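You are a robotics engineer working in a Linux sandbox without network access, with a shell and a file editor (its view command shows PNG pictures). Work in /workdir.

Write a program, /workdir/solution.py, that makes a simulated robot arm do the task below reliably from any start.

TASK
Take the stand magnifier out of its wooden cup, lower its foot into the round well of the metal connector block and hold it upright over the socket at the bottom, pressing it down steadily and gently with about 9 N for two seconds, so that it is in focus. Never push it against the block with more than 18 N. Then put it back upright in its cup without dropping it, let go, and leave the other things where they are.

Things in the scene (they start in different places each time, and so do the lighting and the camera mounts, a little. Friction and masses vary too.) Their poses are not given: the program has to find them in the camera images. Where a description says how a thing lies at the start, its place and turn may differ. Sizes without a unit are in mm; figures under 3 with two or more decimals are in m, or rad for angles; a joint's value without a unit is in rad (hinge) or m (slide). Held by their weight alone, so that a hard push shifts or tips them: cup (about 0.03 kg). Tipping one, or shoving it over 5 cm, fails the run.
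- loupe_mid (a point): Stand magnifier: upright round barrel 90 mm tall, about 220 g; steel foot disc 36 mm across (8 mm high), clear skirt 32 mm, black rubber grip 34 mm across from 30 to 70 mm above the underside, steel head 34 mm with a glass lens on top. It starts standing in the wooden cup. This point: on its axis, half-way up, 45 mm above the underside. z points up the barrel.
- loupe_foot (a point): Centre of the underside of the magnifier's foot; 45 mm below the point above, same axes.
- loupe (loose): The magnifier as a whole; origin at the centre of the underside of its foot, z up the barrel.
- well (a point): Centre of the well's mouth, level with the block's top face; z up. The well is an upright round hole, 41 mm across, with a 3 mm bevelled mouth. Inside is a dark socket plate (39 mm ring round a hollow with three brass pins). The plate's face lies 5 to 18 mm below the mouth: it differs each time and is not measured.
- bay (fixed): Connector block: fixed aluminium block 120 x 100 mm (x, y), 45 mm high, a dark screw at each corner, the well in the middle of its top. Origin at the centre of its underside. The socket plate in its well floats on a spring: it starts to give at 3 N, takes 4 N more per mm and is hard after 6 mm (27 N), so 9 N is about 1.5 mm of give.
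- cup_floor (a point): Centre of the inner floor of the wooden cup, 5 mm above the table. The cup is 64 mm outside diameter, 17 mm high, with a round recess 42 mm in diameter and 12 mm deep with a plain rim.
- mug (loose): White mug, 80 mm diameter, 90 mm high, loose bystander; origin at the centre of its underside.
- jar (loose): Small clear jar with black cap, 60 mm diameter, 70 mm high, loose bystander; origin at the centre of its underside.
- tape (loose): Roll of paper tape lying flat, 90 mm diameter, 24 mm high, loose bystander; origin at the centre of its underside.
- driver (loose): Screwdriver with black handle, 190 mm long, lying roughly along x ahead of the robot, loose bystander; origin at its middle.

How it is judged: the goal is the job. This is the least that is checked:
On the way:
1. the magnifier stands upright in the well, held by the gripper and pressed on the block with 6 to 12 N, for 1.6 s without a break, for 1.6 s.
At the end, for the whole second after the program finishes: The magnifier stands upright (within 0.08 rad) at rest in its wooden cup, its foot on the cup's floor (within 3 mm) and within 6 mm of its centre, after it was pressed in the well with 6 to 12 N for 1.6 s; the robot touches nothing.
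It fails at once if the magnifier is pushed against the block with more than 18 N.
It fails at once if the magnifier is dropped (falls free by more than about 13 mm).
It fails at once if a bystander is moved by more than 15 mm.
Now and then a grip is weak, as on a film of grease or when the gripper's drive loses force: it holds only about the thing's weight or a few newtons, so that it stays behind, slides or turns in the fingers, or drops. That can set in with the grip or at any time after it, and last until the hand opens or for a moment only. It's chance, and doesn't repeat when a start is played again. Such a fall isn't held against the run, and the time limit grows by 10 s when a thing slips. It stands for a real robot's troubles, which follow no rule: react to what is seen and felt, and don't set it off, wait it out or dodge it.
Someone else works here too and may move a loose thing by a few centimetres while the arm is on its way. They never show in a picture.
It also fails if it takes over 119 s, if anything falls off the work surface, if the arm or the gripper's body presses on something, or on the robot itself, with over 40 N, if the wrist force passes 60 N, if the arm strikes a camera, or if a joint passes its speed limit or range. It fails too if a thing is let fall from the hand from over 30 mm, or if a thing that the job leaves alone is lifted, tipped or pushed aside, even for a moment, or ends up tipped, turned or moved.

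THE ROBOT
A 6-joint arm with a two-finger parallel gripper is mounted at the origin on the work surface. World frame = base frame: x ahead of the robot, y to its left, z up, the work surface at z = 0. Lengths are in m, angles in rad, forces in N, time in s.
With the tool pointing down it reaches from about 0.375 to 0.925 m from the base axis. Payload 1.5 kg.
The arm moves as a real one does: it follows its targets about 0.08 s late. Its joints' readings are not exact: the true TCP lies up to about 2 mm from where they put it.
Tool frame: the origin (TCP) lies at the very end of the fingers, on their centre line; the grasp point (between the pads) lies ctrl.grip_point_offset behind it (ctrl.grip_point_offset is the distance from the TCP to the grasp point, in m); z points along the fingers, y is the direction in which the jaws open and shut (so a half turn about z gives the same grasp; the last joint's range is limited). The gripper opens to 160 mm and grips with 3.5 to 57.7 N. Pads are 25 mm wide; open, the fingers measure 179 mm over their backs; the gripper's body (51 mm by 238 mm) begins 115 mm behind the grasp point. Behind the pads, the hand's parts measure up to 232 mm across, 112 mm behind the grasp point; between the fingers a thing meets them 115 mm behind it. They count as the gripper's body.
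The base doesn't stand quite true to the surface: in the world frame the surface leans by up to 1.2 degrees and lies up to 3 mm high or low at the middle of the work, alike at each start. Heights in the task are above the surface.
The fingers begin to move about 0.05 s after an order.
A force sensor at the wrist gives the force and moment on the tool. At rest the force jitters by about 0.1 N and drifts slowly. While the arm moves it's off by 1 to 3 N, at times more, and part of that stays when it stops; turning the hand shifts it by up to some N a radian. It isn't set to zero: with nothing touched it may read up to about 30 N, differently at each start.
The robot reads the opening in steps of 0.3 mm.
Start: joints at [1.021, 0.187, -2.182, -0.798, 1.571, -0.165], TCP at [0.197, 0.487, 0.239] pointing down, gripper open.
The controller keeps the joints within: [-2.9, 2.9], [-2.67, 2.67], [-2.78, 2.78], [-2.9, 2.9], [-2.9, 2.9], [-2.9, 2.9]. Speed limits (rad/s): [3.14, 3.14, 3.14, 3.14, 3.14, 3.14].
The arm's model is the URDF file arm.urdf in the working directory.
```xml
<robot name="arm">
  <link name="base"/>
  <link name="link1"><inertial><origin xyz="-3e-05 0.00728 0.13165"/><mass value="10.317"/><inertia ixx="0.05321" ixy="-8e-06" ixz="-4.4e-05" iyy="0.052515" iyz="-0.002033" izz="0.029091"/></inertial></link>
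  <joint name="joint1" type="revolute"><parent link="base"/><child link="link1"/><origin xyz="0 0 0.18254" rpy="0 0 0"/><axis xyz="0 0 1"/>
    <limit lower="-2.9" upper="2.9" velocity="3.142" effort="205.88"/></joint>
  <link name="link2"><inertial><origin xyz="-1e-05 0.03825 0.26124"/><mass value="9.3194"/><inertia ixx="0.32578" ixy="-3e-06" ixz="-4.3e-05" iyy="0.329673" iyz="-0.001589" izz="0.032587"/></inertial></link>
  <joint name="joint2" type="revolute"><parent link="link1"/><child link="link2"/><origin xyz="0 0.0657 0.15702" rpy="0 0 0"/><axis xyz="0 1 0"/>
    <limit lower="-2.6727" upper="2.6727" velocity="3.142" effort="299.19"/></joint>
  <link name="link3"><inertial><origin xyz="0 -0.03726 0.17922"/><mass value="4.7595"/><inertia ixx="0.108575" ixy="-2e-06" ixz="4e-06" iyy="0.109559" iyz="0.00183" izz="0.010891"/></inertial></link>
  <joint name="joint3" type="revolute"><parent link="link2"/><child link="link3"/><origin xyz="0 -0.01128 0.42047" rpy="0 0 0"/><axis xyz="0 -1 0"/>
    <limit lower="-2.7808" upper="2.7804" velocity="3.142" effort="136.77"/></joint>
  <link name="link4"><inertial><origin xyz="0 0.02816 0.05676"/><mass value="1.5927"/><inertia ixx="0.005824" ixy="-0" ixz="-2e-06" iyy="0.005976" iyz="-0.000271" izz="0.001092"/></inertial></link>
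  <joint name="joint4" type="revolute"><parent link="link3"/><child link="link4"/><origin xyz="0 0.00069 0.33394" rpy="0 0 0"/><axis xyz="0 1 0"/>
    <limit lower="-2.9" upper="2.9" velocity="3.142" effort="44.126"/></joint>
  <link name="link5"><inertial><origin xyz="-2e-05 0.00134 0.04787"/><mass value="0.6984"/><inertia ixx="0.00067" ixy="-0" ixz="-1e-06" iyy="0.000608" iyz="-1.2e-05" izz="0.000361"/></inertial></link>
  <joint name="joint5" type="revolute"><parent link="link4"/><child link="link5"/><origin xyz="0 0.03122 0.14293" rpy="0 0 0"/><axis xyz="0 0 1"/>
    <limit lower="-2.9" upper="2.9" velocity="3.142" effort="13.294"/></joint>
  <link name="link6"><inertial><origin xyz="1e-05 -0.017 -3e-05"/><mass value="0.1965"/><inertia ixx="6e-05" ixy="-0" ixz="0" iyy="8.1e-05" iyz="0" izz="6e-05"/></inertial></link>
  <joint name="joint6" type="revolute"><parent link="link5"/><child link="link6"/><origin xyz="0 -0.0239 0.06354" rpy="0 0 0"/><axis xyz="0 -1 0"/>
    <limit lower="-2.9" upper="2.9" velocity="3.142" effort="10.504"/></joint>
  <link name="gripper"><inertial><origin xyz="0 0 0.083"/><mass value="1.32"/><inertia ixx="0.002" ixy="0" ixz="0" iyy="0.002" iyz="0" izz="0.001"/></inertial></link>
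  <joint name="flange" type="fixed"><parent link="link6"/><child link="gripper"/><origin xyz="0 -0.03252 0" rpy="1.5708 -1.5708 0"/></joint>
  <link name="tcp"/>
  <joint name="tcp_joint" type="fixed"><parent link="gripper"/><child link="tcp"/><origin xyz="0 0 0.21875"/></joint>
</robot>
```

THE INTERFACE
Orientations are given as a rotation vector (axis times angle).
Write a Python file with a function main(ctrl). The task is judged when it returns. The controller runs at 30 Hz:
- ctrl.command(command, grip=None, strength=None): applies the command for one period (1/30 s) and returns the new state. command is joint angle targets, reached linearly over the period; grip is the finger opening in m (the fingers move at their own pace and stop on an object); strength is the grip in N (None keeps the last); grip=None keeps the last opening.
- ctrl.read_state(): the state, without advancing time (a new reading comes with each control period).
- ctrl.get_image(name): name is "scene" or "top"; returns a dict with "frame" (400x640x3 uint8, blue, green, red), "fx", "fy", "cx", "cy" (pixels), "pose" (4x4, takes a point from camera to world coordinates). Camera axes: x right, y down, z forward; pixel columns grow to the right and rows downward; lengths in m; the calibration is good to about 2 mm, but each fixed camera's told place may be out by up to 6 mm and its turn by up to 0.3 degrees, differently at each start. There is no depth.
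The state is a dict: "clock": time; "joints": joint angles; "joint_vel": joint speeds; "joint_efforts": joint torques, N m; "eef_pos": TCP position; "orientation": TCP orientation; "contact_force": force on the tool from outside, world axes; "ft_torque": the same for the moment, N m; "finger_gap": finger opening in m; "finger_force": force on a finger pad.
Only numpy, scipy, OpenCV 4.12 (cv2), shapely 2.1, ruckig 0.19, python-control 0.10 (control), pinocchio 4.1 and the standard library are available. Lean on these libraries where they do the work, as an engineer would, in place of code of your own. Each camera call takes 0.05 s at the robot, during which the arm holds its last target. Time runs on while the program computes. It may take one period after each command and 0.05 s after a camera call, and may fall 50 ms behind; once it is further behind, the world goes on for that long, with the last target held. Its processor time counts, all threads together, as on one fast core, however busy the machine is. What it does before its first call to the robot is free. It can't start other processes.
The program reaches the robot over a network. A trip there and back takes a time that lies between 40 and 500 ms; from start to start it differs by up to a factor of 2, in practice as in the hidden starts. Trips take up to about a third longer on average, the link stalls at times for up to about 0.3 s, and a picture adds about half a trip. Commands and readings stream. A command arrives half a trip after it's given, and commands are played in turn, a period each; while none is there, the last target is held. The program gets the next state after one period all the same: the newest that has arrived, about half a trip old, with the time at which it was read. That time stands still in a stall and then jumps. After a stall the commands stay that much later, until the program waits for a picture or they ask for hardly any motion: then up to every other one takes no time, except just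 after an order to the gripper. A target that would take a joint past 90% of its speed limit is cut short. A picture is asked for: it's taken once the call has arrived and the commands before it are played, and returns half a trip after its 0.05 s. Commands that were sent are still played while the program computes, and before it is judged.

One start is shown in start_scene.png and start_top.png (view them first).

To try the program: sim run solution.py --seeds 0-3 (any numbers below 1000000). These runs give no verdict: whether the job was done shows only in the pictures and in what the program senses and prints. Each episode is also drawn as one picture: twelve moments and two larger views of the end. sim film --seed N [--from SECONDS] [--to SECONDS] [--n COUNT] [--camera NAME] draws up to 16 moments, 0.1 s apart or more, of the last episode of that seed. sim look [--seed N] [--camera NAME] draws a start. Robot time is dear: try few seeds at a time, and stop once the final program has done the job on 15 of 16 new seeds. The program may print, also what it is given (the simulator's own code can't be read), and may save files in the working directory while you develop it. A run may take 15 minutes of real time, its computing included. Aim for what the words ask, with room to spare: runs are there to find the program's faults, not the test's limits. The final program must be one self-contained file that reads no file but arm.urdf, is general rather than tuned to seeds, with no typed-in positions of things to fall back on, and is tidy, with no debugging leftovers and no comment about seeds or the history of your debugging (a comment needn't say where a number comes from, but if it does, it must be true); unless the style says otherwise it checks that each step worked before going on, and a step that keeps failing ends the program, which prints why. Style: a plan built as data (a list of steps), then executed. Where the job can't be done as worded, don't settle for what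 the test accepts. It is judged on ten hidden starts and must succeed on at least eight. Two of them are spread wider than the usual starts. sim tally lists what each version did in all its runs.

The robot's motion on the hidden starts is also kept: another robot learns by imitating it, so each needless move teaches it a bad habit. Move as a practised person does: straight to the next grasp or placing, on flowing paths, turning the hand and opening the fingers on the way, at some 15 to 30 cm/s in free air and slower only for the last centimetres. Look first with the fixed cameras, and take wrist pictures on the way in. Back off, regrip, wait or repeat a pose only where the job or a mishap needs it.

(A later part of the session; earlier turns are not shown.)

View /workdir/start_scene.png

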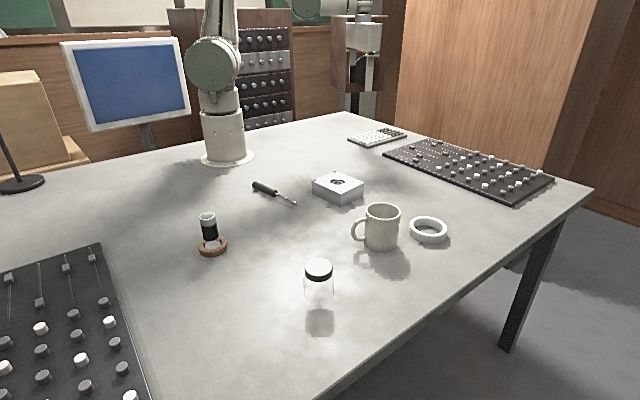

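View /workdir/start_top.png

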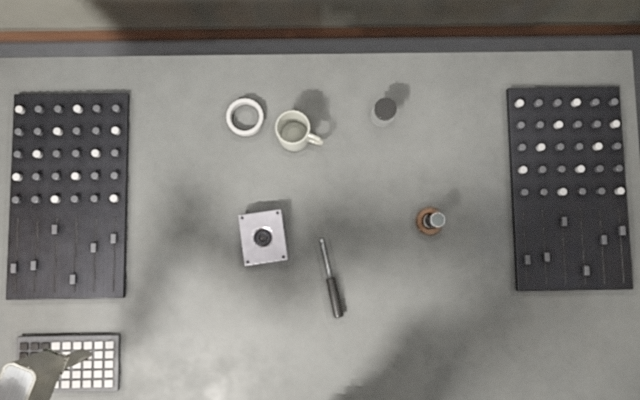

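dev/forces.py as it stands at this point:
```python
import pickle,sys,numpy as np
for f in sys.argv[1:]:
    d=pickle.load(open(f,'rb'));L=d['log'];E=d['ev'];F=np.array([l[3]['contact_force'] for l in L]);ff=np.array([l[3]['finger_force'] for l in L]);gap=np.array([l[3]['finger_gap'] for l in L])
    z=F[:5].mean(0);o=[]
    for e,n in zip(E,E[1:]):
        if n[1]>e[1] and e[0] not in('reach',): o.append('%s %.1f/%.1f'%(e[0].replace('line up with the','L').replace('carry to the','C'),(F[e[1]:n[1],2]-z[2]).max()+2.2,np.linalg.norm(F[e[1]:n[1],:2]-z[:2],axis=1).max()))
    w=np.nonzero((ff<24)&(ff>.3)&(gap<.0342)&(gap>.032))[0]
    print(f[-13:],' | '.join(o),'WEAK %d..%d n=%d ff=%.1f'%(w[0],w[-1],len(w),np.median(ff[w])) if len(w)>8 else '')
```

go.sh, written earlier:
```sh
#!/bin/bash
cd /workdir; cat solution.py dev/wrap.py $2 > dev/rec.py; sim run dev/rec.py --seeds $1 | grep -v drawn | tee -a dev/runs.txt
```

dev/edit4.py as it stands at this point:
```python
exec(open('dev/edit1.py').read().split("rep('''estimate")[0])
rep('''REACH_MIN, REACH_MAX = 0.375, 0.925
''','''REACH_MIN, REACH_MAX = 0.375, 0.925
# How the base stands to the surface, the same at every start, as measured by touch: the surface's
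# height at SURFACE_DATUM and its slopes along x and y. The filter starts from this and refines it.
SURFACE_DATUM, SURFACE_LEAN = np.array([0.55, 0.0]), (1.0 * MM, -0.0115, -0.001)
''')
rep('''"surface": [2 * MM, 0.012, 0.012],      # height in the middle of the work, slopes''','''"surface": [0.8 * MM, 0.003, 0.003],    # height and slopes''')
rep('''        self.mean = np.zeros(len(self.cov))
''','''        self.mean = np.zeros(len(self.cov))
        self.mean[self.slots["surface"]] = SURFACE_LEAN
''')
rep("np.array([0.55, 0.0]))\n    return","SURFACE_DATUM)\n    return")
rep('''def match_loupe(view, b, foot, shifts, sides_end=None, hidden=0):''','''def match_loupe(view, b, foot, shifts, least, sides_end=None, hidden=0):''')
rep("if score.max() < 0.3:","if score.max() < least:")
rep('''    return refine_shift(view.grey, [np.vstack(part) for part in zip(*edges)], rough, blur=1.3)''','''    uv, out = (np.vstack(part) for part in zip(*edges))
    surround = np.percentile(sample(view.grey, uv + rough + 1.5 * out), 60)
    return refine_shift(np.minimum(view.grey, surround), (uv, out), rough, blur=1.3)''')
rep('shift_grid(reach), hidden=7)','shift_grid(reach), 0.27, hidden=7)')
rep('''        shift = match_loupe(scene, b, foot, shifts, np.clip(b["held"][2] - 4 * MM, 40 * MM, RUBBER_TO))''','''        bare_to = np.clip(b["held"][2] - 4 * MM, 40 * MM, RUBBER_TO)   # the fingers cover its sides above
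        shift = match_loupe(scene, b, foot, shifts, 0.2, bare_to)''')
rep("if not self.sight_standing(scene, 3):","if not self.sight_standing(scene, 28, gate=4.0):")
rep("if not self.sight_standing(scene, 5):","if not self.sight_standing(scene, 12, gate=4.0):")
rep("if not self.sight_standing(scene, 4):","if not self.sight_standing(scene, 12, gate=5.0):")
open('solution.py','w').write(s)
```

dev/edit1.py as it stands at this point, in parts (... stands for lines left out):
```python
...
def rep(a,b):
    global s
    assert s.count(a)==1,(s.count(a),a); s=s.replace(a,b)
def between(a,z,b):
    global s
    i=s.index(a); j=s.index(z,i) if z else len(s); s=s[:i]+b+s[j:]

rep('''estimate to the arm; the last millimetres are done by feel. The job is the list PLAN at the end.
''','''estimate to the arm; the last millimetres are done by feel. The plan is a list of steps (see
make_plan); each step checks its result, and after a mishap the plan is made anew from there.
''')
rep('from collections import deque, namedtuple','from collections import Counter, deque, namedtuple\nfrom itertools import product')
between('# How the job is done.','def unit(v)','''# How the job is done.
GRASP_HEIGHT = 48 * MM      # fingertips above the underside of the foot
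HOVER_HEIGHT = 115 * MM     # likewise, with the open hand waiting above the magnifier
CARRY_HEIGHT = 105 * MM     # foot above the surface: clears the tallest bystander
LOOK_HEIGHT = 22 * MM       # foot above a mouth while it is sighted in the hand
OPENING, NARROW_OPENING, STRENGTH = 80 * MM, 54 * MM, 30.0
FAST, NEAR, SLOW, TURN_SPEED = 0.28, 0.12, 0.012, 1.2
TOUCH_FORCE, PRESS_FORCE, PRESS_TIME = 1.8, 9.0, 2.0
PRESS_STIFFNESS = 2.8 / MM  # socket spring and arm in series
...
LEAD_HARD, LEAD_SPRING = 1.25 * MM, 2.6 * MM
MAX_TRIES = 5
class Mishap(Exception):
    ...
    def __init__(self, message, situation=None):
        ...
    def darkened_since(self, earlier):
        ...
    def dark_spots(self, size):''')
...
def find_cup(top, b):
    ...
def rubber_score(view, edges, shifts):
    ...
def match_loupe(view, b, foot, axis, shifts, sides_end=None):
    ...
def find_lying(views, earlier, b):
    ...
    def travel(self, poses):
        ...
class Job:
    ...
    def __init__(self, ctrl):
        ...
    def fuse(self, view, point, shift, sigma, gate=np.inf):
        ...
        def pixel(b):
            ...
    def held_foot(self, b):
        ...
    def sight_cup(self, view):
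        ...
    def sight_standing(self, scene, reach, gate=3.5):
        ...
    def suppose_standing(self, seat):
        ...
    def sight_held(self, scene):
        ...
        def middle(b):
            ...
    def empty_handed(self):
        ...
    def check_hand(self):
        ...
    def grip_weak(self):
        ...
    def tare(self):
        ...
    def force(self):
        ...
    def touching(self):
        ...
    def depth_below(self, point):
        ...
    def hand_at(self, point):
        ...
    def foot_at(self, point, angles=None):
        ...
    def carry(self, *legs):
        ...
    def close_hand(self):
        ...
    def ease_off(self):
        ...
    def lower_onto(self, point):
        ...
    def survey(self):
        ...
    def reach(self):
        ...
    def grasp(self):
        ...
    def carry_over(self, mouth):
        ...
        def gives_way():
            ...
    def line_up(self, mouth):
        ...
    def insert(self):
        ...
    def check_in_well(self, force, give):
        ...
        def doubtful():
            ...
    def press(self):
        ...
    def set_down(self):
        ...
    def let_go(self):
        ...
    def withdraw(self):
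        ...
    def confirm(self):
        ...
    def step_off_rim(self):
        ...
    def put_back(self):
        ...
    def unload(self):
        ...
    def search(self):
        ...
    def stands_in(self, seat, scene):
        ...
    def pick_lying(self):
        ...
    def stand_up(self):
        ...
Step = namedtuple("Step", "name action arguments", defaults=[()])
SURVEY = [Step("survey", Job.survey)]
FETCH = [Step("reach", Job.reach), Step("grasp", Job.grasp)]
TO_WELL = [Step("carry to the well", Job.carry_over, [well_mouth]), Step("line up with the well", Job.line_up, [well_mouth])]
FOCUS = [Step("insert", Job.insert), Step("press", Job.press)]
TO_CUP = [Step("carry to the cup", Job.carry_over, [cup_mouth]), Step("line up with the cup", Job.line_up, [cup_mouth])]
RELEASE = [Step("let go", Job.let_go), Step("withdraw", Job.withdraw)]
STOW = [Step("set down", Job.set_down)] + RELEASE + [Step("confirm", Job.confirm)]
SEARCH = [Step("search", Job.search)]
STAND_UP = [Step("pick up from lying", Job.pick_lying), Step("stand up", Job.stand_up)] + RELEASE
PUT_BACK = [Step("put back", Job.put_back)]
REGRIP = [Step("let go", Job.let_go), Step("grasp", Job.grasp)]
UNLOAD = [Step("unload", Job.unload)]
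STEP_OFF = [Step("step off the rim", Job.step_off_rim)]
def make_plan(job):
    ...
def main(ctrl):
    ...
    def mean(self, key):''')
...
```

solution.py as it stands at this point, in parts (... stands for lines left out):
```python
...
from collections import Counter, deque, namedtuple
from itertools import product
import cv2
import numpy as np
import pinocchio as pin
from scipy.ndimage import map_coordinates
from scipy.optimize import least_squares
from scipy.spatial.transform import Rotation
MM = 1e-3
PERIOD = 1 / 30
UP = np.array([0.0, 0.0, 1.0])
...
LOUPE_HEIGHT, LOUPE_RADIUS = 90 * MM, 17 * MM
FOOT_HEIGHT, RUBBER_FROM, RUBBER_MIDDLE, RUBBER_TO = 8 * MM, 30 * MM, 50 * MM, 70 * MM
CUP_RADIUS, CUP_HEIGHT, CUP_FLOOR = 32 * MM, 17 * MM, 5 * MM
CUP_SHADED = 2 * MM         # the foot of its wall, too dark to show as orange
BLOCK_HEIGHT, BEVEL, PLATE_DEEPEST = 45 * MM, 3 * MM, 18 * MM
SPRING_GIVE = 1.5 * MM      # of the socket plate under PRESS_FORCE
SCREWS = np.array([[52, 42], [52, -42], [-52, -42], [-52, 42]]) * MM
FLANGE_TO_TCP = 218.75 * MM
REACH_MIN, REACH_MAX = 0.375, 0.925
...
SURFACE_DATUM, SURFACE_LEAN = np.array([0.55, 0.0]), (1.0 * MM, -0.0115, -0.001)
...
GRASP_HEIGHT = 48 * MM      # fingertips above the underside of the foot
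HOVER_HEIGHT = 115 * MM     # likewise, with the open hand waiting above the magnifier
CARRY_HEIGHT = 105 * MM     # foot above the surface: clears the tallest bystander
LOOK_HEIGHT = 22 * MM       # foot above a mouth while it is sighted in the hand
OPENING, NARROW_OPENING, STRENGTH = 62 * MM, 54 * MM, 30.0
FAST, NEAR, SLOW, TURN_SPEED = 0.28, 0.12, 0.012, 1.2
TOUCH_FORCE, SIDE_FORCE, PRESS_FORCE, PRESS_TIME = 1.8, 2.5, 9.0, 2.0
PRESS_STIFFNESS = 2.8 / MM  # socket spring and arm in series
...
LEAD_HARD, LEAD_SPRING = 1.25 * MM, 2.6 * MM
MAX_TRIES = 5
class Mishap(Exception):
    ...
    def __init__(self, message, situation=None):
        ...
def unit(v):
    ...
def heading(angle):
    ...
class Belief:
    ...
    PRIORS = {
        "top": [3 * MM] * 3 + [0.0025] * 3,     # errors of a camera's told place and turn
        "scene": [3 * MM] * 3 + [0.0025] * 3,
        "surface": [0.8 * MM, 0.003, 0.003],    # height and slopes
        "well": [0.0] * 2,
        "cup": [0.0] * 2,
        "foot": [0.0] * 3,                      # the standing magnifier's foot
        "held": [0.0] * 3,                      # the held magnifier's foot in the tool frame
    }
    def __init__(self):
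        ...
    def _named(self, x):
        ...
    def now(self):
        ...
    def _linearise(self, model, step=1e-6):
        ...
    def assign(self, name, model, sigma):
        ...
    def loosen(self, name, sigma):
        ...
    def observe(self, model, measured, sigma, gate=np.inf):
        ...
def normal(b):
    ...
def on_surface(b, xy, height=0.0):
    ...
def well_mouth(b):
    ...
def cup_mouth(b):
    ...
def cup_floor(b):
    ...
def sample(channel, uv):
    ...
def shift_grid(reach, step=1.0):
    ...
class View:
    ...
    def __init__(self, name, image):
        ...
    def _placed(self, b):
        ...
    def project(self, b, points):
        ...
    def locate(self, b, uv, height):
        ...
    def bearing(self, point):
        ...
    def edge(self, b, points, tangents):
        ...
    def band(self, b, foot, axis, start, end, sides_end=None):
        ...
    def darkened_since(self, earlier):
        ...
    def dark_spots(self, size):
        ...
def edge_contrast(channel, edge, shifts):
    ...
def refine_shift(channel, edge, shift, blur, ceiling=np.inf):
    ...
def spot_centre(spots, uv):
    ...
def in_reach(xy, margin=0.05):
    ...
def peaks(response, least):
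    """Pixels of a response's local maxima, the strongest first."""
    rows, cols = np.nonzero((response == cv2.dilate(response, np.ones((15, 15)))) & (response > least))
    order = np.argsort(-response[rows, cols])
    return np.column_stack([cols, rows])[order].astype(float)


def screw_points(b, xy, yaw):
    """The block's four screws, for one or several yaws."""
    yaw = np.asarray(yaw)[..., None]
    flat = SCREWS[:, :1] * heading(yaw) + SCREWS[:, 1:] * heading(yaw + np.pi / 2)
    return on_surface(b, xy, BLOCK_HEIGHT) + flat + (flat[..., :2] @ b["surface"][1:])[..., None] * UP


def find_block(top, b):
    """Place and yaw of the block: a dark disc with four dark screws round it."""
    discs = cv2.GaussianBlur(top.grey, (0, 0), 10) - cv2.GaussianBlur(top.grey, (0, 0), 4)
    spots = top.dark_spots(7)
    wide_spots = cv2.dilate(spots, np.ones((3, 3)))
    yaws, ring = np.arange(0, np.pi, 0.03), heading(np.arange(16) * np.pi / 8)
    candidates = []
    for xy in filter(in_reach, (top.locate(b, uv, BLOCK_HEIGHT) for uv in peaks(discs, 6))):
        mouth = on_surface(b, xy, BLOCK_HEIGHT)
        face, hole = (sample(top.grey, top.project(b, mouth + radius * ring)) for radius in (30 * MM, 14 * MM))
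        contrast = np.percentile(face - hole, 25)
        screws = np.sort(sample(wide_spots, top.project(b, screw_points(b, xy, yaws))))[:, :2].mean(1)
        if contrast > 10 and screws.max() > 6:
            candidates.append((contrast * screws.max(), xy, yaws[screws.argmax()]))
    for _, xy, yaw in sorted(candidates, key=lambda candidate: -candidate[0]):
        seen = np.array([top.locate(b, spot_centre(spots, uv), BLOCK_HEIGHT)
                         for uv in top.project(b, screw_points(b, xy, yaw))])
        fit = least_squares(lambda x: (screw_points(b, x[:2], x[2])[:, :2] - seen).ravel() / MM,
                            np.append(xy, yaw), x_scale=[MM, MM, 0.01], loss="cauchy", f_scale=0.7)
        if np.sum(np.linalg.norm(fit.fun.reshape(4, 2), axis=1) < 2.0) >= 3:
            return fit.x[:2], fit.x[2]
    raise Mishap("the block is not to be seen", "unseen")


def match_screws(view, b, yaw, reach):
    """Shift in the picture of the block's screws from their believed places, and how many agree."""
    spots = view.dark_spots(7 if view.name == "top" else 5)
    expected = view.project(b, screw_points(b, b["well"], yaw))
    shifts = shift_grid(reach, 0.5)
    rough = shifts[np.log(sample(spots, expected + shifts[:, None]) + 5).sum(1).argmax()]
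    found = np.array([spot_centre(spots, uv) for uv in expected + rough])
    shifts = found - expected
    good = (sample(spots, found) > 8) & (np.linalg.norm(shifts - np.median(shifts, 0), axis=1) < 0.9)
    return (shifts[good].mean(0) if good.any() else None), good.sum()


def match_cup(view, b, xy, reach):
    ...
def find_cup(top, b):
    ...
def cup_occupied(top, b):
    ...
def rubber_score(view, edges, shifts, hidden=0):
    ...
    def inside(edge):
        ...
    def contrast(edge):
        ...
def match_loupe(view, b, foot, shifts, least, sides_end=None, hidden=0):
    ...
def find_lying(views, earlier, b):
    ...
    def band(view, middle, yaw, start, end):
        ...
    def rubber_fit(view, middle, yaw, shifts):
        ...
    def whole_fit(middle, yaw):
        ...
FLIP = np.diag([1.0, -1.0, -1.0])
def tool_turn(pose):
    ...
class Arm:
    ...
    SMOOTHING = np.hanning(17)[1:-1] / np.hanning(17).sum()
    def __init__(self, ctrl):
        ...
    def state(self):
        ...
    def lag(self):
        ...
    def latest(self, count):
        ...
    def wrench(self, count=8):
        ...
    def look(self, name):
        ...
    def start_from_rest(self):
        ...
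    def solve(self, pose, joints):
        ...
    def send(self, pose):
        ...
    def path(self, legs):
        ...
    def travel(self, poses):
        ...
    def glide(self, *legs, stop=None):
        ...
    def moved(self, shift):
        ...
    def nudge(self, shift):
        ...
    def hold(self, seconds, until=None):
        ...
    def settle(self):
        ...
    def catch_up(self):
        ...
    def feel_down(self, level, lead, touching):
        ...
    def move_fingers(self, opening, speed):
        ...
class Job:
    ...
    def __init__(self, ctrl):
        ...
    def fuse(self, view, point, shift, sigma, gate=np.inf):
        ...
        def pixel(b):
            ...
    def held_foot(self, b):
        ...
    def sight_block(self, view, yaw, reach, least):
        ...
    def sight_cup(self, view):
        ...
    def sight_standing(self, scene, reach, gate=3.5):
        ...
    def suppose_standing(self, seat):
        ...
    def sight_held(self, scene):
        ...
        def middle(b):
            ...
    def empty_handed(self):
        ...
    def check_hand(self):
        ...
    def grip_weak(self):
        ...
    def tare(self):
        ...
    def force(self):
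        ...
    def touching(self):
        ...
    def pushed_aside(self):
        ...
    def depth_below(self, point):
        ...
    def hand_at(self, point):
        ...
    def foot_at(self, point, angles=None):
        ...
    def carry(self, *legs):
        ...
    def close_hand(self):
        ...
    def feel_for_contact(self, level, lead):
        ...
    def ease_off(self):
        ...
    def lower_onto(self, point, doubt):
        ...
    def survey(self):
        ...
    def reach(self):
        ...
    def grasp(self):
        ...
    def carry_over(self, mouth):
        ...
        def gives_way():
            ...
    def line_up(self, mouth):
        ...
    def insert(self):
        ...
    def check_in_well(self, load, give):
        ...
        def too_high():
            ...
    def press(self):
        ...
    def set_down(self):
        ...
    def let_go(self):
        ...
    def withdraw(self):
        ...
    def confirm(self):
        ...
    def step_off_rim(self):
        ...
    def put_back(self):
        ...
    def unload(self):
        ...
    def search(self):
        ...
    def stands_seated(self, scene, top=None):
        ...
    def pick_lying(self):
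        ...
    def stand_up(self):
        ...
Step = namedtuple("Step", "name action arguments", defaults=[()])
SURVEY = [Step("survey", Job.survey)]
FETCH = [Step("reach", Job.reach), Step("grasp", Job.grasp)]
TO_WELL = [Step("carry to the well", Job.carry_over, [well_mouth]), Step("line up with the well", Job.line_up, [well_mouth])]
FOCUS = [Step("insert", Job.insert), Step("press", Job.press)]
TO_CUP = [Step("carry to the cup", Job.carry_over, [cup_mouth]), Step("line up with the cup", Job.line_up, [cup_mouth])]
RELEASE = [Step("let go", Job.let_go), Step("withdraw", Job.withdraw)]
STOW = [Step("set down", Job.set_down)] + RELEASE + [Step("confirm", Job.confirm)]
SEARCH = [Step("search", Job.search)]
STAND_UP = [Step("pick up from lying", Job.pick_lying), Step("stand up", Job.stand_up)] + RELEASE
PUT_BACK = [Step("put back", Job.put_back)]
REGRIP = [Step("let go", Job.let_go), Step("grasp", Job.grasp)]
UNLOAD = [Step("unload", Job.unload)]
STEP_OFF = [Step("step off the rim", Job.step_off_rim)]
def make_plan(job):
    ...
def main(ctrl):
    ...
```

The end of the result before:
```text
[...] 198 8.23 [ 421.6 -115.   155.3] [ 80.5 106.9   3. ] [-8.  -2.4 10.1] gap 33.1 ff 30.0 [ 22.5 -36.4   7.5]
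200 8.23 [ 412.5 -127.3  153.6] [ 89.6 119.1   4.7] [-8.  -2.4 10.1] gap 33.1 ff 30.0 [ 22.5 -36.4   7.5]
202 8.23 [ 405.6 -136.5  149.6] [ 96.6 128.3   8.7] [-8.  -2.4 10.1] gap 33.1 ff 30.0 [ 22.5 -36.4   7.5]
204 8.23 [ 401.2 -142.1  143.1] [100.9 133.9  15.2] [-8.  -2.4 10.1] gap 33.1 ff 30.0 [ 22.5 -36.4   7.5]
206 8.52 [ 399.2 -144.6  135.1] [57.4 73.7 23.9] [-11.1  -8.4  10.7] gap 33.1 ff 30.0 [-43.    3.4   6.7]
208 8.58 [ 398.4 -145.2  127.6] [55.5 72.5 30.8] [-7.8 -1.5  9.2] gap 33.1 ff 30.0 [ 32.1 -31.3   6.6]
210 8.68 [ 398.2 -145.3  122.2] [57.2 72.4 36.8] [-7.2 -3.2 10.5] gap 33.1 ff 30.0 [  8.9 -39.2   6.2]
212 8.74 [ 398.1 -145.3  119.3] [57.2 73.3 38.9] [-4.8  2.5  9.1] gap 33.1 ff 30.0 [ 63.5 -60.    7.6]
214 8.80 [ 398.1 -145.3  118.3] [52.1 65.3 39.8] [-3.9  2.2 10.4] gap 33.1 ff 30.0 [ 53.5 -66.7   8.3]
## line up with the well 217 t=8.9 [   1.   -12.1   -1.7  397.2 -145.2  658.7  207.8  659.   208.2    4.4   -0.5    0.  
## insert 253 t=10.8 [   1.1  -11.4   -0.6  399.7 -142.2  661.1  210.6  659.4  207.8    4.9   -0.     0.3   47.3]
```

```bash
cd /workdir; cat > dev/edit9.py <<'E'
exec(open('dev/edit1.py').read().split("rep('''estimate")[0])
between("    for _, xy, yaw in sorted(candidates","def match_screws",'''    for _, xy, yaw in sorted(candidates, key=lambda candidate: -candidate[0])[:2]:
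        seen = np.array([top.locate(b, spot_centre(spots, uv), BLOCK_HEIGHT)
                         for uv in top.project(b, screw_points(b, xy, yaw))])
        fit = least_squares(lambda x: (x[:2] + screw_offsets(x[2])[:, :2] - seen).ravel() / MM,
                            np.append(xy, yaw), x_scale=[MM, MM, 0.01], loss="cauchy", f_scale=0.7)
        if np.sum(np.linalg.norm(fit.fun.reshape(4, 2), axis=1) < 2.5) >= 3:
            return fit.x[:2], fit.x[2]
    raise Mishap("the block is not to be seen", "unseen")


''')
between("def screw_points","def find_block",'''def screw_offsets(yaw):
    """From the well to the block's four screws, for one or several yaws."""
    yaw = np.asarray(yaw)[..., None]
    return SCREWS[:, :1] * heading(yaw) + SCREWS[:, 1:] * heading(yaw + np.pi / 2)


def screw_points(b, xy, yaw):
    flat = screw_offsets(yaw)
    return on_surface(b, xy, BLOCK_HEIGHT) + flat + (flat[..., :2] @ b["surface"][1:])[..., None] * UP


''')
open('solution.py','w').write(s)
E
python dev/edit9.py; cat > dev/f_rim.py <<'E'

import random as _r
def _bias(name):
    done=[]
    def f(job):
        if done: return
        done.append(1);a=_r.SystemRandom().uniform(0,6.28);d=_r.SystemRandom().uniform(4,7)*np.array([np.cos(a),np.sin(a)])
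        print('FAULT',name,d.round(1));job.belief.mean[job.belief.slots[name]]+=d*MM
        job.arm.nudge(np.r_[d*MM,0]); job.arm.settle(); job.tare()
    return f
TO_WELL.append(Step('f3',_bias('well')));TO_CUP.append(Step('f4',_bias('cup')))
E
dev/go.sh 16-19 dev/f_rim.py; python dev/forces.py $(grep -o 'data/r_.*pkl' dev/runs.txt | tail -4)
```

```text
seed 16: ran (39.33 s, 0.18 s of it while the program computed)
  peaks (forces smoothed over 0.04 s; joint_speed as a share of its limit): {'wrist_N': 10.47, 'joint_speed': 0.26}
  printed:
    FAULT well [-0.4 -6.4]
    press: the foot bears on the well's rim
    press: the foot bears on the well's rim
    pressed with 8.6 N, 10.3 mm down the well
    FAULT cup [-6.5 -1.7]
    set down: the foot bears on the cup's rim
    done: the magnifier was pressed in the well and stands in its cup again
    data/r_218724362.pkl
seed 17: ran (34.88 s, 0.13 s of it while the program computed)
  peaks (forces smoothed over 0.04 s; joint_speed as a share of its limit): {'wrist_N': 8.75, 'joint_speed': 0.23}
  printed:
    FAULT well [ 3.1 -3.4]
    press: the foot bears on the well's rim
    pressed with 8.8 N, 5.5 mm down the well
    FAULT cup [-5.  4.]
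    set down: the foot bears on the cup's rim
    done: the magnifier was pressed in the well and stands in its cup again
    data/r_218718433.pkl
seed 18: ran (42.83 s, 0.17 s of it while the program computed)
  peaks (forces smoothed over 0.04 s; joint_speed as a share of its limit): {'wrist_N': 9.94, 'joint_speed': 0.19}
  printed:
    FAULT well [-4.2  5.2]
    press: the foot bears on the well's rim
    press: the foot bears on the well's rim
    pressed with 8.6 N, 6.7 mm down the well
    FAULT cup [-6.3 -0.5]
    set down: the foot bears on the cup's rim
    done: the magnifier was pressed in the well and stands in its cup again
    data/r_218724813.pkl
seed 19: ran (44.9 s, 0.16 s of it while the program computed)
  peaks (forces smoothed over 0.04 s; joint_speed as a share of its limit): {'wrist_N': 9.28, 'joint_speed': 0.23}
  printed:
    FAULT well [ 4.2 -2. ]
    press: the foot bears on the well's rim
    press: the foot bears on the well's rim
    pressed with 8.7 N, 11.1 mm down the well
    FAULT cup [-4.4  2.9]
    set down: the foot bears on the cup's rim
    done: the magnifier was pressed in the well and stands in its cup again
    data/r_218727914.pkl
4 run
218724362.pkl grasp 3.3/2.2 | C well 3.1/3.5 | L well 0.8/2.3 | f3 0.2/3.0 | insert 8.2/3.4 | step off the rim 8.1/3.4 | insert 7.9/3.1 | step off the rim 8.0/3.1 | insert 8.3/3.3 | press 8.8/3.6 | C cup 8.8/3.8 | L cup 1.0/2.4 | f4 0.7/2.7 | set down 12.8/3.3 | step off the rim 12.7/3.2 | set down 7.5/2.8 | let go 10.0/3.1 | withdraw 5.2/2.3 
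218718433.pkl grasp 3.6/1.5 | C well 3.1/3.1 | L well 1.2/1.6 | f3 -0.2/2.0 | insert 8.0/1.3 | step off the rim 8.0/1.8 | insert 9.9/3.3 | press 9.9/3.4 | C cup 8.7/2.9 | L cup 0.4/1.5 | f4 0.4/2.4 | set down 11.2/1.3 | step off the rim 11.0/2.0 | set down 6.5/1.3 | let go 9.2/1.2 | withdraw 5.1/1.6 
218724813.pkl grasp 3.3/1.7 | C well 2.5/3.2 | L well 1.0/2.4 | f3 0.7/2.2 | insert 7.7/1.3 | step off the rim 7.8/2.4 | insert 7.5/1.3 | step off the rim 7.9/2.5 | insert 8.2/1.4 | press 8.7/1.4 | C cup 8.6/3.8 | L cup 0.9/1.5 | f4 0.6/2.5 | set down 12.1/1.5 | step off the rim 12.0/2.4 | set down 5.7/1.5 | let go 8.6/0.7 | withdraw 8.5/1.8 
218727914.pkl grasp 3.4/1.6 | C well 2.0/2.5 | L well 1.5/2.4 | f3 0.1/1.2 | insert 9.4/2.0 | step off the rim 9.4/2.0 | insert 9.2/2.2 | step off the rim 9.2/2.2 | insert 9.7/2.3 | press 9.8/2.3 | C cup 8.5/2.7 | L cup 0.8/0.8 | f4 0.1/1.1 | set down 11.0/3.2 | step off the rim 11.0/3.2 | set down 5.0/1.3 | let go 8.4/2.0 | withdraw 8.3/1.9
```

```bash
cd /workdir; sed -n '1,62p' solution.py; echo ......; sed -n '/^# -* the job/,$p' solution.py; awk 'length>120{print FILENAME": "FNR": "length}' solution.py
```

```text
"""Press a stand magnifier into the well of a connector block, then put it back in its cup.

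Both fixed cameras feed one Kalman filter, which estimates the things' places together with the
cameras' own errors and the lean of the surface. Sighting the magnifier in the hand ties that
estimate to the arm; the last millimetres are done by feel. The plan is a list of steps (see
make_plan); each step checks its result, and after a mishap the plan is made anew from there.
"""
from collections import Counter, deque, namedtuple
from itertools import product

import cv2
import numpy as np
import pinocchio as pin
from scipy.ndimage import map_coordinates
from scipy.optimize import least_squares
from scipy.spatial.transform import Rotation

MM = 1e-3
PERIOD = 1 / 30
UP = np.array([0.0, 0.0, 1.0])

# Sizes of the things.
LOUPE_HEIGHT, LOUPE_RADIUS = 90 * MM, 17 * MM
FOOT_HEIGHT, RUBBER_FROM, RUBBER_MIDDLE, RUBBER_TO = 8 * MM, 30 * MM, 50 * MM, 70 * MM
CUP_RADIUS, CUP_HEIGHT, CUP_FLOOR = 32 * MM, 17 * MM, 5 * MM
CUP_SHADED = 2 * MM         # the foot of its wall, too dark to show as orange
BLOCK_HEIGHT, BEVEL, PLATE_DEEPEST = 45 * MM, 3 * MM, 18 * MM
SPRING_GIVE = 1.5 * MM      # of the socket plate under PRESS_FORCE
SCREWS = np.array([[52, 42], [52, -42], [-52, -42], [-52, 42]]) * MM
FLANGE_TO_TCP = 218.75 * MM
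REACH_MIN, REACH_MAX = 0.375, 0.925
# How the base stands to the surface, the same at every start, as measured by touch: the surface's
# height at SURFACE_DATUM and its slopes along x and y. The filter starts from this and refines it.
SURFACE_DATUM, SURFACE_LEAN = np.array([0.55, 0.0]), (1.0 * MM, -0.0115, -0.001)

# How the job is done.
GRASP_HEIGHT = 48 * MM      # fingertips above the underside of the foot
HOVER_HEIGHT = 115 * MM     # likewise, with the open hand waiting above the magnifier
CARRY_HEIGHT = 105 * MM     # foot above the surface: clears the tallest bystander
LOOK_HEIGHT = 22 * MM       # foot above a mouth while it is sighted in the hand
OPENING, NARROW_OPENING, STRENGTH = 62 * MM, 54 * MM, 30.0
FAST, NEAR, SLOW, TURN_SPEED = 0.28, 0.12, 0.012, 1.2
TOUCH_FORCE, SIDE_FORCE, PRESS_FORCE, PRESS_TIME = 1.8, 2.5, 9.0, 2.0
PRESS_STIFFNESS = 2.8 / MM  # socket spring and arm in series
# A guarded move never commands further than this beyond the last reading, which bounds the
# force of a contact whatever the link's delay.
LEAD_HARD, LEAD_SPRING = 1.25 * MM, 2.6 * MM
MAX_TRIES = 5


class Mishap(Exception):
    """A step did not work. `situation` says how things stand now; None means there is no remedy."""

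    def __init__(self, message, situation=None):
        super().__init__(message)
        self.situation = situation


def unit(v):
    return v / np.linalg.norm(v, axis=-1, keepdims=True)


......
# ------------------------------------------------------------------ the job

class Job:
    """What is known of the scene, and the actions from which the plan is made."""

    def __init__(self, ctrl):
        self.arm = Arm(ctrl)
        self.belief = Belief()
        self.situation = "unseen"
        self.pressed = False
        self.seat = cup_mouth   # the mouth in which the magnifier last stood, if any
        self.floor = 0.0        # else the height of what it stood or lay on
        self.cup_in_sight = True    # false if something hides the magnifier in its cup from the side
        self.first_views = self.home = None
        self.yaw = None         # the hand's yaw: jaws square to the scene camera's line of sight
        self.zero = None        # force and moment read with the magnifier hanging free
        self.touch_level = None
        self.lying_yaw = self.upright_angles = None

    # ---- seeing

    def fuse(self, view, point, shift, sigma, gate=np.inf):
        """Fuse the sighting of a modelled point, `shift` pixels from where it is believed."""
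        def pixel(b):
            return view.project(b, point(b))
        return self.belief.observe(pixel, pixel(self.belief.now) + shift, sigma, gate)

    def held_foot(self, b):
        return self.arm.state["eef_pos"] + tool_turn(self.arm.pose) @ b["held"]

    def sight_block(self, view, yaw, reach, least):
        """Update the well's place. False unless at least so many of the screws are seen."""
        shift, count = match_screws(view, self.belief.now, yaw, reach)
        sigma = 0.25 if view.name == "top" else 0.45
        return count >= least and self.fuse(view, well_mouth, shift, sigma / np.sqrt(count - 1), gate=4.0)

    def sight_cup(self, view):
        """Update the cup's place, allowing that it has been moved. False if it is hidden."""
        b = self.belief.now
        shift, seen = match_cup(view, b, b["cup"], 28)
        if seen < 0.45:
            return False
        sigma = 0.25 if view.name == "top" else [0.3, 0.45]
        if not self.fuse(view, cup_mouth, shift, sigma, gate=3.5):
            self.belief.loosen("cup", 30 * MM)
            self.fuse(view, cup_mouth, shift, sigma)
            print(f"the cup has moved by {np.linalg.norm(self.belief.now['cup'] - b['cup']) / MM:.0f} mm")
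        return True

    def sight_standing(self, scene, reach, gate=3.5):
        """Update the standing magnifier's place. False unless it is seen where it is believed."""
        b = self.belief.now
        shift = match_loupe(scene, b, b["foot"], shift_grid(reach), 0.27, hidden=7)
        return shift is not None and self.fuse(scene, lambda b: b["foot"] + RUBBER_MIDDLE * normal(b), shift, 0.25, gate)

    def suppose_standing(self, seat):
        """Take it that the magnifier stands in the cup or in the well."""
        self.seat = seat
        if seat is cup_mouth:
            self.belief.assign("foot", cup_floor, [1.5 * MM, 1.5 * MM, 0.1 * MM])
        else:
            self.belief.assign("foot", lambda b: well_mouth(b) - 11.5 * MM * UP, [1.5 * MM, 1.5 * MM, 4 * MM])

    def sight_held(self, scene):
        """Update the magnifier's place in the hand, allowing that it has slid."""
        def middle(b):
            return self.held_foot(b) + 45 * MM * normal(b)
        self.check_hand()
        b = self.belief.now
        foot = self.held_foot(b)
        slides = scene.project(b, foot + np.arange(-42, 21, 4)[:, None] * MM * UP) - scene.project(b, foot)
        shifts = np.unique(np.round(slides[:, None] + shift_grid(5)).reshape(-1, 2), axis=0)
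        bare_to = np.clip(b["held"][2] - 4 * MM, 40 * MM, RUBBER_TO)   # the fingers cover its sides above
        shift = match_loupe(scene, b, foot, shifts, 0.2, bare_to)
        if shift is None:
            print("the magnifier is felt in the hand but not seen: going on by feel")
        elif not self.fuse(scene, middle, shift, 0.25, gate=3.5):
            self.belief.loosen("held", [MM, 0.5 * MM, 30 * MM])
            self.fuse(scene, middle, shift, 0.25)
            print(f"the magnifier has slid by {(self.belief.now['held'] - b['held'])[2] / MM:.0f} mm")

    # ---- feeling

    def empty_handed(self):
        return self.arm.state["finger_gap"] < 28 * MM

    def check_hand(self):
        if self.empty_handed():
            raise Mishap("the magnifier slipped out of the hand", "lost")

    def grip_weak(self):
        return all(r["finger_force"] < 0.7 * STRENGTH for r in self.arm.latest(2))

    def tare(self):
        self.arm.catch_up()
        self.zero = self.arm.wrench()

    def force(self):
        return (self.arm.wrench() - self.zero)[:3]

    def touching(self):
        """True if the foot bears on something. While it does not, the zero follows the sensor's drift."""
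        self.check_hand()
        change = self.arm.wrench(2) - self.zero
        if np.linalg.norm(change[:3]) < 0.6 * TOUCH_FORCE:
            self.zero += 0.03 * change
        return change[2] > TOUCH_FORCE or np.linalg.norm(change[:2]) > SIDE_FORCE

    def pushed_aside(self):
        """True if the force on the foot is mostly sideways, as from a bevel or a wall."""
        force = self.force()
        return np.linalg.norm(force[:2]) > max(0.8 * SIDE_FORCE, 0.55 * force[2])

    def depth_below(self, point):
        b = self.belief.now
        return point(b)[2] - self.held_foot(b)[2]

    # ---- moving

    def hand_at(self, point):
        return np.append(point, [self.yaw, 0, 0])

    def foot_at(self, point, angles=None):
        """The hand's pose that puts the held magnifier's foot at a point."""
        pose = self.hand_at(point) if angles is None else np.append(point, angles)
        pose[:3] -= tool_turn(pose) @ self.belief.now["held"]
        return pose

    def carry(self, *legs):
        self.arm.glide(*legs, stop=self.empty_handed)
        self.check_hand()

    def close_hand(self):
        arm = self.arm
        arm.move_fingers(min(arm.grip, 52 * MM), 0.2)
        arm.move_fingers(32 * MM, 0.05)
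        arm.grip = 0.0
        arm.hold(arm.lag + 1.0, until=lambda: not self.grip_weak() or self.empty_handed())
        if not 31 * MM < arm.state["finger_gap"] < 37 * MM:
            raise Mishap(f"the fingers shut to {arm.state['finger_gap'] / MM:.0f} mm, not on the barrel", "lost")

    def feel_for_contact(self, level, lead):
        """Creep down to a level. True if the foot meets something and still bears on it at rest."""
        while self.arm.feel_down(level, lead, self.touching):
            self.touch_level = self.arm.state["eef_pos"][2]
            self.arm.settle()
            if self.touching():
                return True
        return False

    def ease_off(self):
        """Take back the little that was commanded beyond a contact."""
        self.arm.nudge(max(self.arm.state["eef_pos"][2] - 0.2 * MM - self.arm.pose[2], 0) * UP)

    def lower_onto(self, point, doubt):
        """Lower the foot onto a place whose height is known to within `doubt`; that part by feel."""
        goal = self.foot_at(point, self.arm.pose[3:])
        goal[:2] = self.arm.pose[:2]
        above = [goal + np.append(height * UP, np.zeros(3)) for height in (doubt + 4 * MM, doubt)]
        self.carry(*[(pose, speed) for pose, speed in zip(above, (NEAR, SLOW)) if pose[2] < self.arm.pose[2]])
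        self.tare()
        if self.arm.feel_down(goal[2] - doubt, LEAD_HARD, self.touching):
            self.ease_off()

    # ---- steps of the job

    def survey(self):
        """Find the block, the cup and the magnifier in both cameras."""
        top, scene = self.first_views = self.arm.look("top"), self.arm.look("scene")
        self.arm.start_from_rest()
        self.home = self.arm.pose.copy()
        belief = self.belief = Belief()
        (well, block_yaw), cup = find_block(top, belief.now), find_cup(top, belief.now)
        if cup is None:
            raise Mishap("the cup is not to be seen", "unseen")
        belief.assign("well", lambda b: well, 30 * MM)
        belief.assign("cup", lambda b: cup, 30 * MM)
        self.sight_cup(top)
        self.sight_block(top, block_yaw, 2, 3)
        block_sighted = self.sight_block(scene, block_yaw, 9, 3)
        belief.assign("foot", cup_floor, [0.7 * MM, 0.7 * MM, 0.1 * MM])
        self.cup_in_sight = self.sight_standing(scene, 4 if block_sighted else 9)
        if not block_sighted:
            self.sight_block(scene, block_yaw, 4, 2)
        if not (self.cup_in_sight or cup_occupied(top, belief.now)):
            raise Mishap("the magnifier is not to be seen in its cup", "unseen")
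        b = belief.now
        sight_line = scene.bearing(0.7 * well_mouth(b) + 0.3 * cup_mouth(b))
        # Of the two equal grasps, take the one that needs the last joint turned least.
        untwisted = self.home[3] - np.arctan2(self.home[1], self.home[0])
        self.yaw = sight_line + np.pi * np.round((untwisted - sight_line) / np.pi)

    def reach(self):
        """Bring the open hand over the magnifier and check whether it has been moved meanwhile."""
        arm, belief = self.arm, self.belief
        before = belief.now["foot"]
        arm.grip = OPENING
        arm.glide((self.hand_at(before + HOVER_HEIGHT * UP), FAST))
        if self.seat is cup_mouth and not self.cup_in_sight:
            return
        scene = arm.look("scene")
        if not self.sight_standing(scene, 28, gate=4.0):
            belief.loosen("foot", [30 * MM, 30 * MM, 0.3 * MM])
            if not self.sight_standing(scene, 28):
                raise Mishap("the magnifier is not where it was", "lost")
            print(f"the magnifier has been moved by {np.linalg.norm(belief.now['foot'] - before) / MM:.0f} mm")
            if self.seat is cup_mouth:
                belief.assign("cup", lambda b: b["foot"][:2], 1.5 * MM)
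                self.sight_cup(scene)
            arm.glide((self.hand_at(belief.now["foot"] + (HOVER_HEIGHT - 10 * MM) * UP), NEAR))

    def grasp(self):
        arm, belief = self.arm, self.belief
        arm.glide((self.hand_at(belief.now["foot"] + GRASP_HEIGHT * normal(belief.now)), NEAR))
        self.close_hand()
        # The jaws centre the barrel between them; along the pads it stays where it stood.
        turn = tool_turn(arm.pose)
        belief.assign("held", lambda b: turn.T @ (b["foot"] - arm.pose[:3]) * [1, 0, 1], [0.5 * MM, 0.6 * MM, 0.3 * MM])
        belief.assign("foot", self.held_foot, 0.1 * MM)
        if self.seat is cup_mouth:
            belief.loosen("cup", 1.5 * MM)

    def carry_over(self, mouth):
        """Lift the magnifier and carry it over a mouth, unless the grip gives way as it lifts."""
        arm, b = self.arm, self.belief.now
        here, there, start = self.held_foot(b), mouth(b), arm.pose.copy()
        self.belief.assign("foot", self.held_foot, 0.1 * MM)

        def gives_way():
            return self.empty_handed() or (self.grip_weak() and np.linalg.norm((arm.pose - start)[:3]) < 20 * MM)

        finished = arm.glide((arm.moved(22 * MM * UP), NEAR),
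                             (self.foot_at(on_surface(b, here, CARRY_HEIGHT)), FAST),
                             (self.foot_at(on_surface(b, there, CARRY_HEIGHT)), FAST),
                             (self.foot_at(there + LOOK_HEIGHT * UP), 1.5 * NEAR), stop=gives_way)
        self.check_hand()
        if not finished:
            raise Mishap("the grip has gone weak", "weak grip")
        self.belief.loosen("held", 0.6 * MM)    # the arm's error differs from place to place

    def line_up(self, mouth):
        """Sight the magnifier, bring its foot to just above the mouth and zero the force there."""
        self.arm.hold(0.1)
        scene = self.arm.look("scene")
        self.sight_held(scene)
        if mouth is cup_mouth:
            self.sight_cup(scene)
        point = mouth(self.belief.now)
        legs = [(self.foot_at(point + 7 * MM * UP), NEAR), (self.foot_at(point + 3 * MM * UP), SLOW)]
        if np.linalg.norm((legs[0][0] - self.arm.pose)[:2]) > 8 * MM:
            legs.insert(0, (self.foot_at(point + LOOK_HEIGHT * UP), NEAR))
        if self.depth_below(mouth) < -3 * MM:
            self.carry(*legs)
        self.tare()

    def insert(self):
        """Lower the foot into the well until it touches."""
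        level = self.foot_at(well_mouth(self.belief.now))[2]
        self.seat = well_mouth
        if not (self.feel_for_contact(level - BEVEL - MM, LEAD_HARD)
                or self.feel_for_contact(level - PLATE_DEEPEST - 8 * MM, LEAD_SPRING)):
            raise Mishap("no socket was felt: the magnifier must have slid", "lost")

    def check_in_well(self, load, give):
        """Tell the sprung socket from the rim: by the side force, by its depth and by its give."""
        sprung = give > 0.12 * MM * (load - 3.0)

        def too_high():
            return self.depth_below(well_mouth) < BEVEL + (0.5 if sprung else 3.5) * MM
        if too_high() and not self.pushed_aside():
            self.sight_held(self.arm.look("scene"))     # it may just have slid down in the fingers
        if too_high() or self.pushed_aside():
            raise Mishap("the foot bears on the well's rim", "on the rim")

    def press(self):
        """Bring the force to its mark and keep it there; meanwhile see where the cup stands."""
        arm, until, cup_sighted = self.arm, None, False
        for _ in range(14):
            self.check_hand()
            force, give = self.force(), self.touch_level - arm.state["eef_pos"][2]
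            error = PRESS_FORCE - force[2]
            self.check_in_well(force[2], give)
            if not self.touching():
                raise Mishap("the foot has lost its footing", "afloat")
            if error > 1 and (give > 4 * MM or self.grip_weak()):
                self.belief.assign("held", lambda b: b["held"] - max(give - MM, 0) * UP, 0.5 * MM)
                raise Mishap("the magnifier slides in the fingers", "sliding")
            if abs(error) > 1.5:
                until = None
            elif until is None:
                until = arm.readings[0]["clock"] + PRESS_TIME
            elif arm.state["clock"] >= until:
                print(f"pressed with {force[2]:.1f} N, {self.depth_below(well_mouth) / MM:.1f} mm down the well")
                self.belief.loosen("held", max(give - SPRING_GIVE, 0) * UP)
                self.pressed = True
                return
            if abs(error) > 0.8:
                most = 1.2 * MM if give > 0.5 * MM else 0.5 * MM    # less on what may be hard
                arm.nudge(-UP * np.clip(error / PRESS_STIFFNESS, -2 * MM, most))
                arm.settle()
            elif cup_sighted:
                arm.hold(max(until - arm.state["clock"], 0.1))
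            if until is not None and not cup_sighted:
                cup_sighted = True
                self.sight_cup(arm.look("top"))
        raise Mishap("the force does not settle", "sliding")

    def set_down(self):
        """Lower the foot onto the cup's floor."""
        arm, level = self.arm, self.foot_at(cup_floor(self.belief.now))[2]
        self.seat = cup_mouth
        if self.feel_for_contact(level + 2.5 * MM, LEAD_SPRING):
            self.sight_held(arm.look("scene"))
            if self.depth_below(cup_floor) < -6 * MM or self.pushed_aside():
                raise Mishap("the foot bears on the cup's rim", "on the rim")
        elif not arm.feel_down(level - 7 * MM, LEAD_HARD, self.touching):
            print("no floor was felt: the magnifier must have slid onto it")
        self.ease_off()

    def let_go(self):
        if self.seat:
            self.belief.assign("foot", self.held_foot, 0.5 * MM)
        else:
            self.belief.assign("foot", lambda b: on_surface(b, self.held_foot(b), self.floor), [6 * MM, 6 * MM, 0.1 * MM])
        self.arm.grip = 34 * MM
        self.arm.move_fingers(NARROW_OPENING, 0.08)

    def withdraw(self):
        """Draw the open hand up, clear of the magnifier."""
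        arm = self.arm
        arm.glide((arm.moved((self.belief.now["foot"][2] + HOVER_HEIGHT + 10 * MM - arm.pose[2]) * UP), 1.5 * NEAR))

    def confirm(self):
        """Check that the magnifier stands in its cup; where that is hidden, the feel has to do."""
        if self.cup_in_sight:
            scene = self.arm.look("scene")
            self.sight_cup(scene)
            self.suppose_standing(cup_mouth)
            if not self.sight_standing(scene, 12, gate=5.0):
                raise Mishap("the magnifier is not standing in its cup", "lost")
        self.situation = "done"

    # ---- steps that put a mishap right

    def step_off_rim(self):
        """Lift the foot off a rim and move it away from the side that bears."""
        arm, mouth, force = self.arm, self.seat, self.force()
        if self.pushed_aside():
            side = -unit(force * [1, 1, 0])
        else:
            lever = self.held_foot(self.belief.now) - arm.state["eef_pos"] - FLANGE_TO_TCP * UP
            side = unit(np.cross(UP, (arm.wrench() - self.zero)[3:] - np.cross(lever, force)))
        self.belief.loosen("well" if mouth is well_mouth else "cup", 4 * MM)
        self.belief.observe(lambda b: (self.held_foot(b) - mouth(b)) @ side, 3.8 * MM, 0.5 * MM)
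        level = arm.state["eef_pos"][2] + 2 * MM
        arm.nudge((level - arm.pose[2]) * UP)
        arm.nudge((self.foot_at(mouth(self.belief.now)) - arm.pose)[:3] * [1, 1, 0])
        arm.settle()

    def put_back(self):
        """Lower the weakly held magnifier back to where it stood."""
        self.sight_held(self.arm.look("scene"))
        if self.depth_below(lambda b: b["foot"]) < -2 * MM:
            self.lower_onto(self.belief.now["foot"], doubt=4 * MM)

    def unload(self):
        """Raise the foot just off the socket and zero the force there."""
        self.arm.nudge(3 * MM * UP)
        self.arm.settle()
        self.tare()

    def search(self):
        """Find the lost magnifier: first in the cup and the well, else with the arm out of the way."""
        arm, belief = self.arm, self.belief
        arm.grip = OPENING
        arm.hold(0.3)
        arm.glide((arm.moved(max(BLOCK_HEIGHT + HOVER_HEIGHT - arm.pose[2], 0) * UP), NEAR))
        if self.stands_seated(arm.look("scene")):
            return
        arm.glide((np.append(self.home[:3], [arm.pose[3] + 0.6, 0, 0]), FAST))
        top, scene = views = arm.look("top"), arm.look("scene")
        cup = find_cup(top, belief.now)
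        if cup is not None:
            belief.assign("cup", lambda b: cup, 30 * MM)
            self.sight_cup(top)
        if self.stands_seated(scene, top):
            return
        self.seat, b = None, belief.now
        lying = find_lying(views, self.first_views, b)
        if lying:
            middle, self.lying_yaw, self.floor = lying
            belief.assign("foot", lambda b: middle - RUBBER_MIDDLE * heading(self.lying_yaw), MM)
            self.situation = "lying"
            return
        for uv in scene.darkened_since(self.first_views[1])[:4]:
            on_block = np.linalg.norm(scene.locate(b, uv, BLOCK_HEIGHT + 55 * MM) - b["well"]) < 60 * MM
            self.floor = BLOCK_HEIGHT if on_block else 0.0
            xy = scene.locate(b, uv, self.floor + 55 * MM)
            belief.assign("foot", lambda b: on_surface(b, xy, self.floor), [30 * MM, 30 * MM, 0.3 * MM])
            if in_reach(xy, 0) and self.sight_standing(scene, 8):
                self.situation = "standing"
                return
        raise Mishap("the magnifier is nowhere to be seen", "lost")

    def stands_seated(self, scene, top=None):
        """True if the magnifier is seen standing in the well or in the cup."""
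        for seat in (well_mouth, cup_mouth):
            self.suppose_standing(seat)
            if seat is well_mouth or self.cup_in_sight:
                seen = self.sight_standing(scene, 12, gate=4.0)
            else:
                seen = top is not None and cup_occupied(top, self.belief.now)
            if seen:
                self.situation = "done" if self.pressed and seat is cup_mouth else "standing"
                return True
        return False

    def pick_lying(self):
        """Grip the lying magnifier aslant, so that a quarter turn of the hand stands it up."""
        arm, foot, axis = self.arm, self.belief.now["foot"], heading(self.lying_yaw)
        hold = foot + RUBBER_MIDDLE * axis + 3 * MM * UP
        options = []
        for half_turns, slant, swing in product(range(-3, 3), (0.6, 0.8, 0.45), (0, 0.8, -0.8, 1.6, -1.6, 2.4, -2.4)):
            yaw, sign = self.lying_yaw + half_turns * np.pi, (-1) ** half_turns
            if abs(yaw - self.yaw) < 3.3:
                low = np.append(hold, [yaw, sign * slant, 0])
                low[:3] += tool_turn(low)[:, 2] * 5 * MM
                high = low + np.append(0.12 * UP, np.zeros(3))
                angles = np.array([yaw + swing, sign * (slant - np.pi / 2), 0])
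                options.append((abs(swing) + 8 * abs(slant - 0.65) + 0.2 * abs(yaw - self.yaw), high, low, angles))
        for _, high, low, angles in sorted(options, key=lambda option: option[0]):
            turned, stood = (np.append(hold + height * UP, angles) for height in (0.12, 0.03))
            if np.isfinite(arm.travel([high, low, high, turned, stood, turned, self.hand_at(high[:3])])):
                break
        else:
            raise Mishap("the magnifier lies where the arm cannot stand it up")
        arm.grip, self.upright_angles = NARROW_OPENING, angles
        arm.glide((high, FAST), (low + np.append(10 * MM * UP, np.zeros(3)), NEAR), (low, 3 * SLOW))
        self.close_hand()
        self.belief.assign("held", lambda b: tool_turn(low).T @ (b["foot"] - low[:3]) * [1, 0, 1], MM)

    def stand_up(self):
        """Turn the magnifier upright in the air and stand it where its middle lay."""
        arm = self.arm
        place = self.belief.now["foot"] + 45 * MM * heading(self.lying_yaw) - LOUPE_RADIUS * UP
        raised = arm.moved(0.11 * UP)
        self.carry((raised, NEAR), (np.append(raised[:3], self.upright_angles), FAST),
                   (self.foot_at(place + 50 * MM * UP, self.upright_angles), NEAR))
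        self.lower_onto(place, doubt=8 * MM)


# ------------------------------------------------------------------ the plan

Step = namedtuple("Step", "name action arguments", defaults=[()])

SURVEY = [Step("survey", Job.survey)]
FETCH = [Step("reach", Job.reach), Step("grasp", Job.grasp)]
TO_WELL = [Step("carry to the well", Job.carry_over, [well_mouth]), Step("line up with the well", Job.line_up, [well_mouth])]
FOCUS = [Step("insert", Job.insert), Step("press", Job.press)]
TO_CUP = [Step("carry to the cup", Job.carry_over, [cup_mouth]), Step("line up with the cup", Job.line_up, [cup_mouth])]
RELEASE = [Step("let go", Job.let_go), Step("withdraw", Job.withdraw)]
STOW = [Step("set down", Job.set_down)] + RELEASE + [Step("confirm", Job.confirm)]

SEARCH = [Step("search", Job.search)]
STAND_UP = [Step("pick up from lying", Job.pick_lying), Step("stand up", Job.stand_up)] + RELEASE
PUT_BACK = [Step("put back", Job.put_back)]
REGRIP = [Step("let go", Job.let_go), Step("grasp", Job.grasp)]
UNLOAD = [Step("unload", Job.unload)]
STEP_OFF = [Step("step off the rim", Job.step_off_rim)]


def make_plan(job):
    """The steps that lead on from the present situation."""
    if job.pressed:
        bring, finish = TO_CUP, STOW
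    else:
        bring, finish = UNLOAD if job.seat is well_mouth else TO_WELL, FOCUS + TO_CUP + STOW
    return {
        "unseen": SURVEY + FETCH + bring + finish,
        "lost": SEARCH,
        "standing": FETCH + bring + finish,
        "lying": STAND_UP + FETCH + bring + finish,
        "weak grip": PUT_BACK + REGRIP + bring + finish,
        "sliding": REGRIP + bring + finish,
        "on the rim": STEP_OFF + finish,
        "afloat": finish,
    }[job.situation]


def main(ctrl):
    job, failures = Job(ctrl), Counter()
    while job.situation != "done":
        for step in make_plan(job):
            try:
                step.action(job, *step.arguments)
            except Mishap as mishap:
                print(f"{step.name}: {mishap}")
                failures[step.name] += 1
                if mishap.situation is None or failures[step.name] >= MAX_TRIES:
                    print(f"giving up: '{step.name}' does not work")
                    return
                job.situation = mishap.situation
                break
    print("done: the magnifier was pressed in the well and stands in its cup again")
solution.py: 627: 121
solution.py: 897: 122
solution.py: 1031: 125
```

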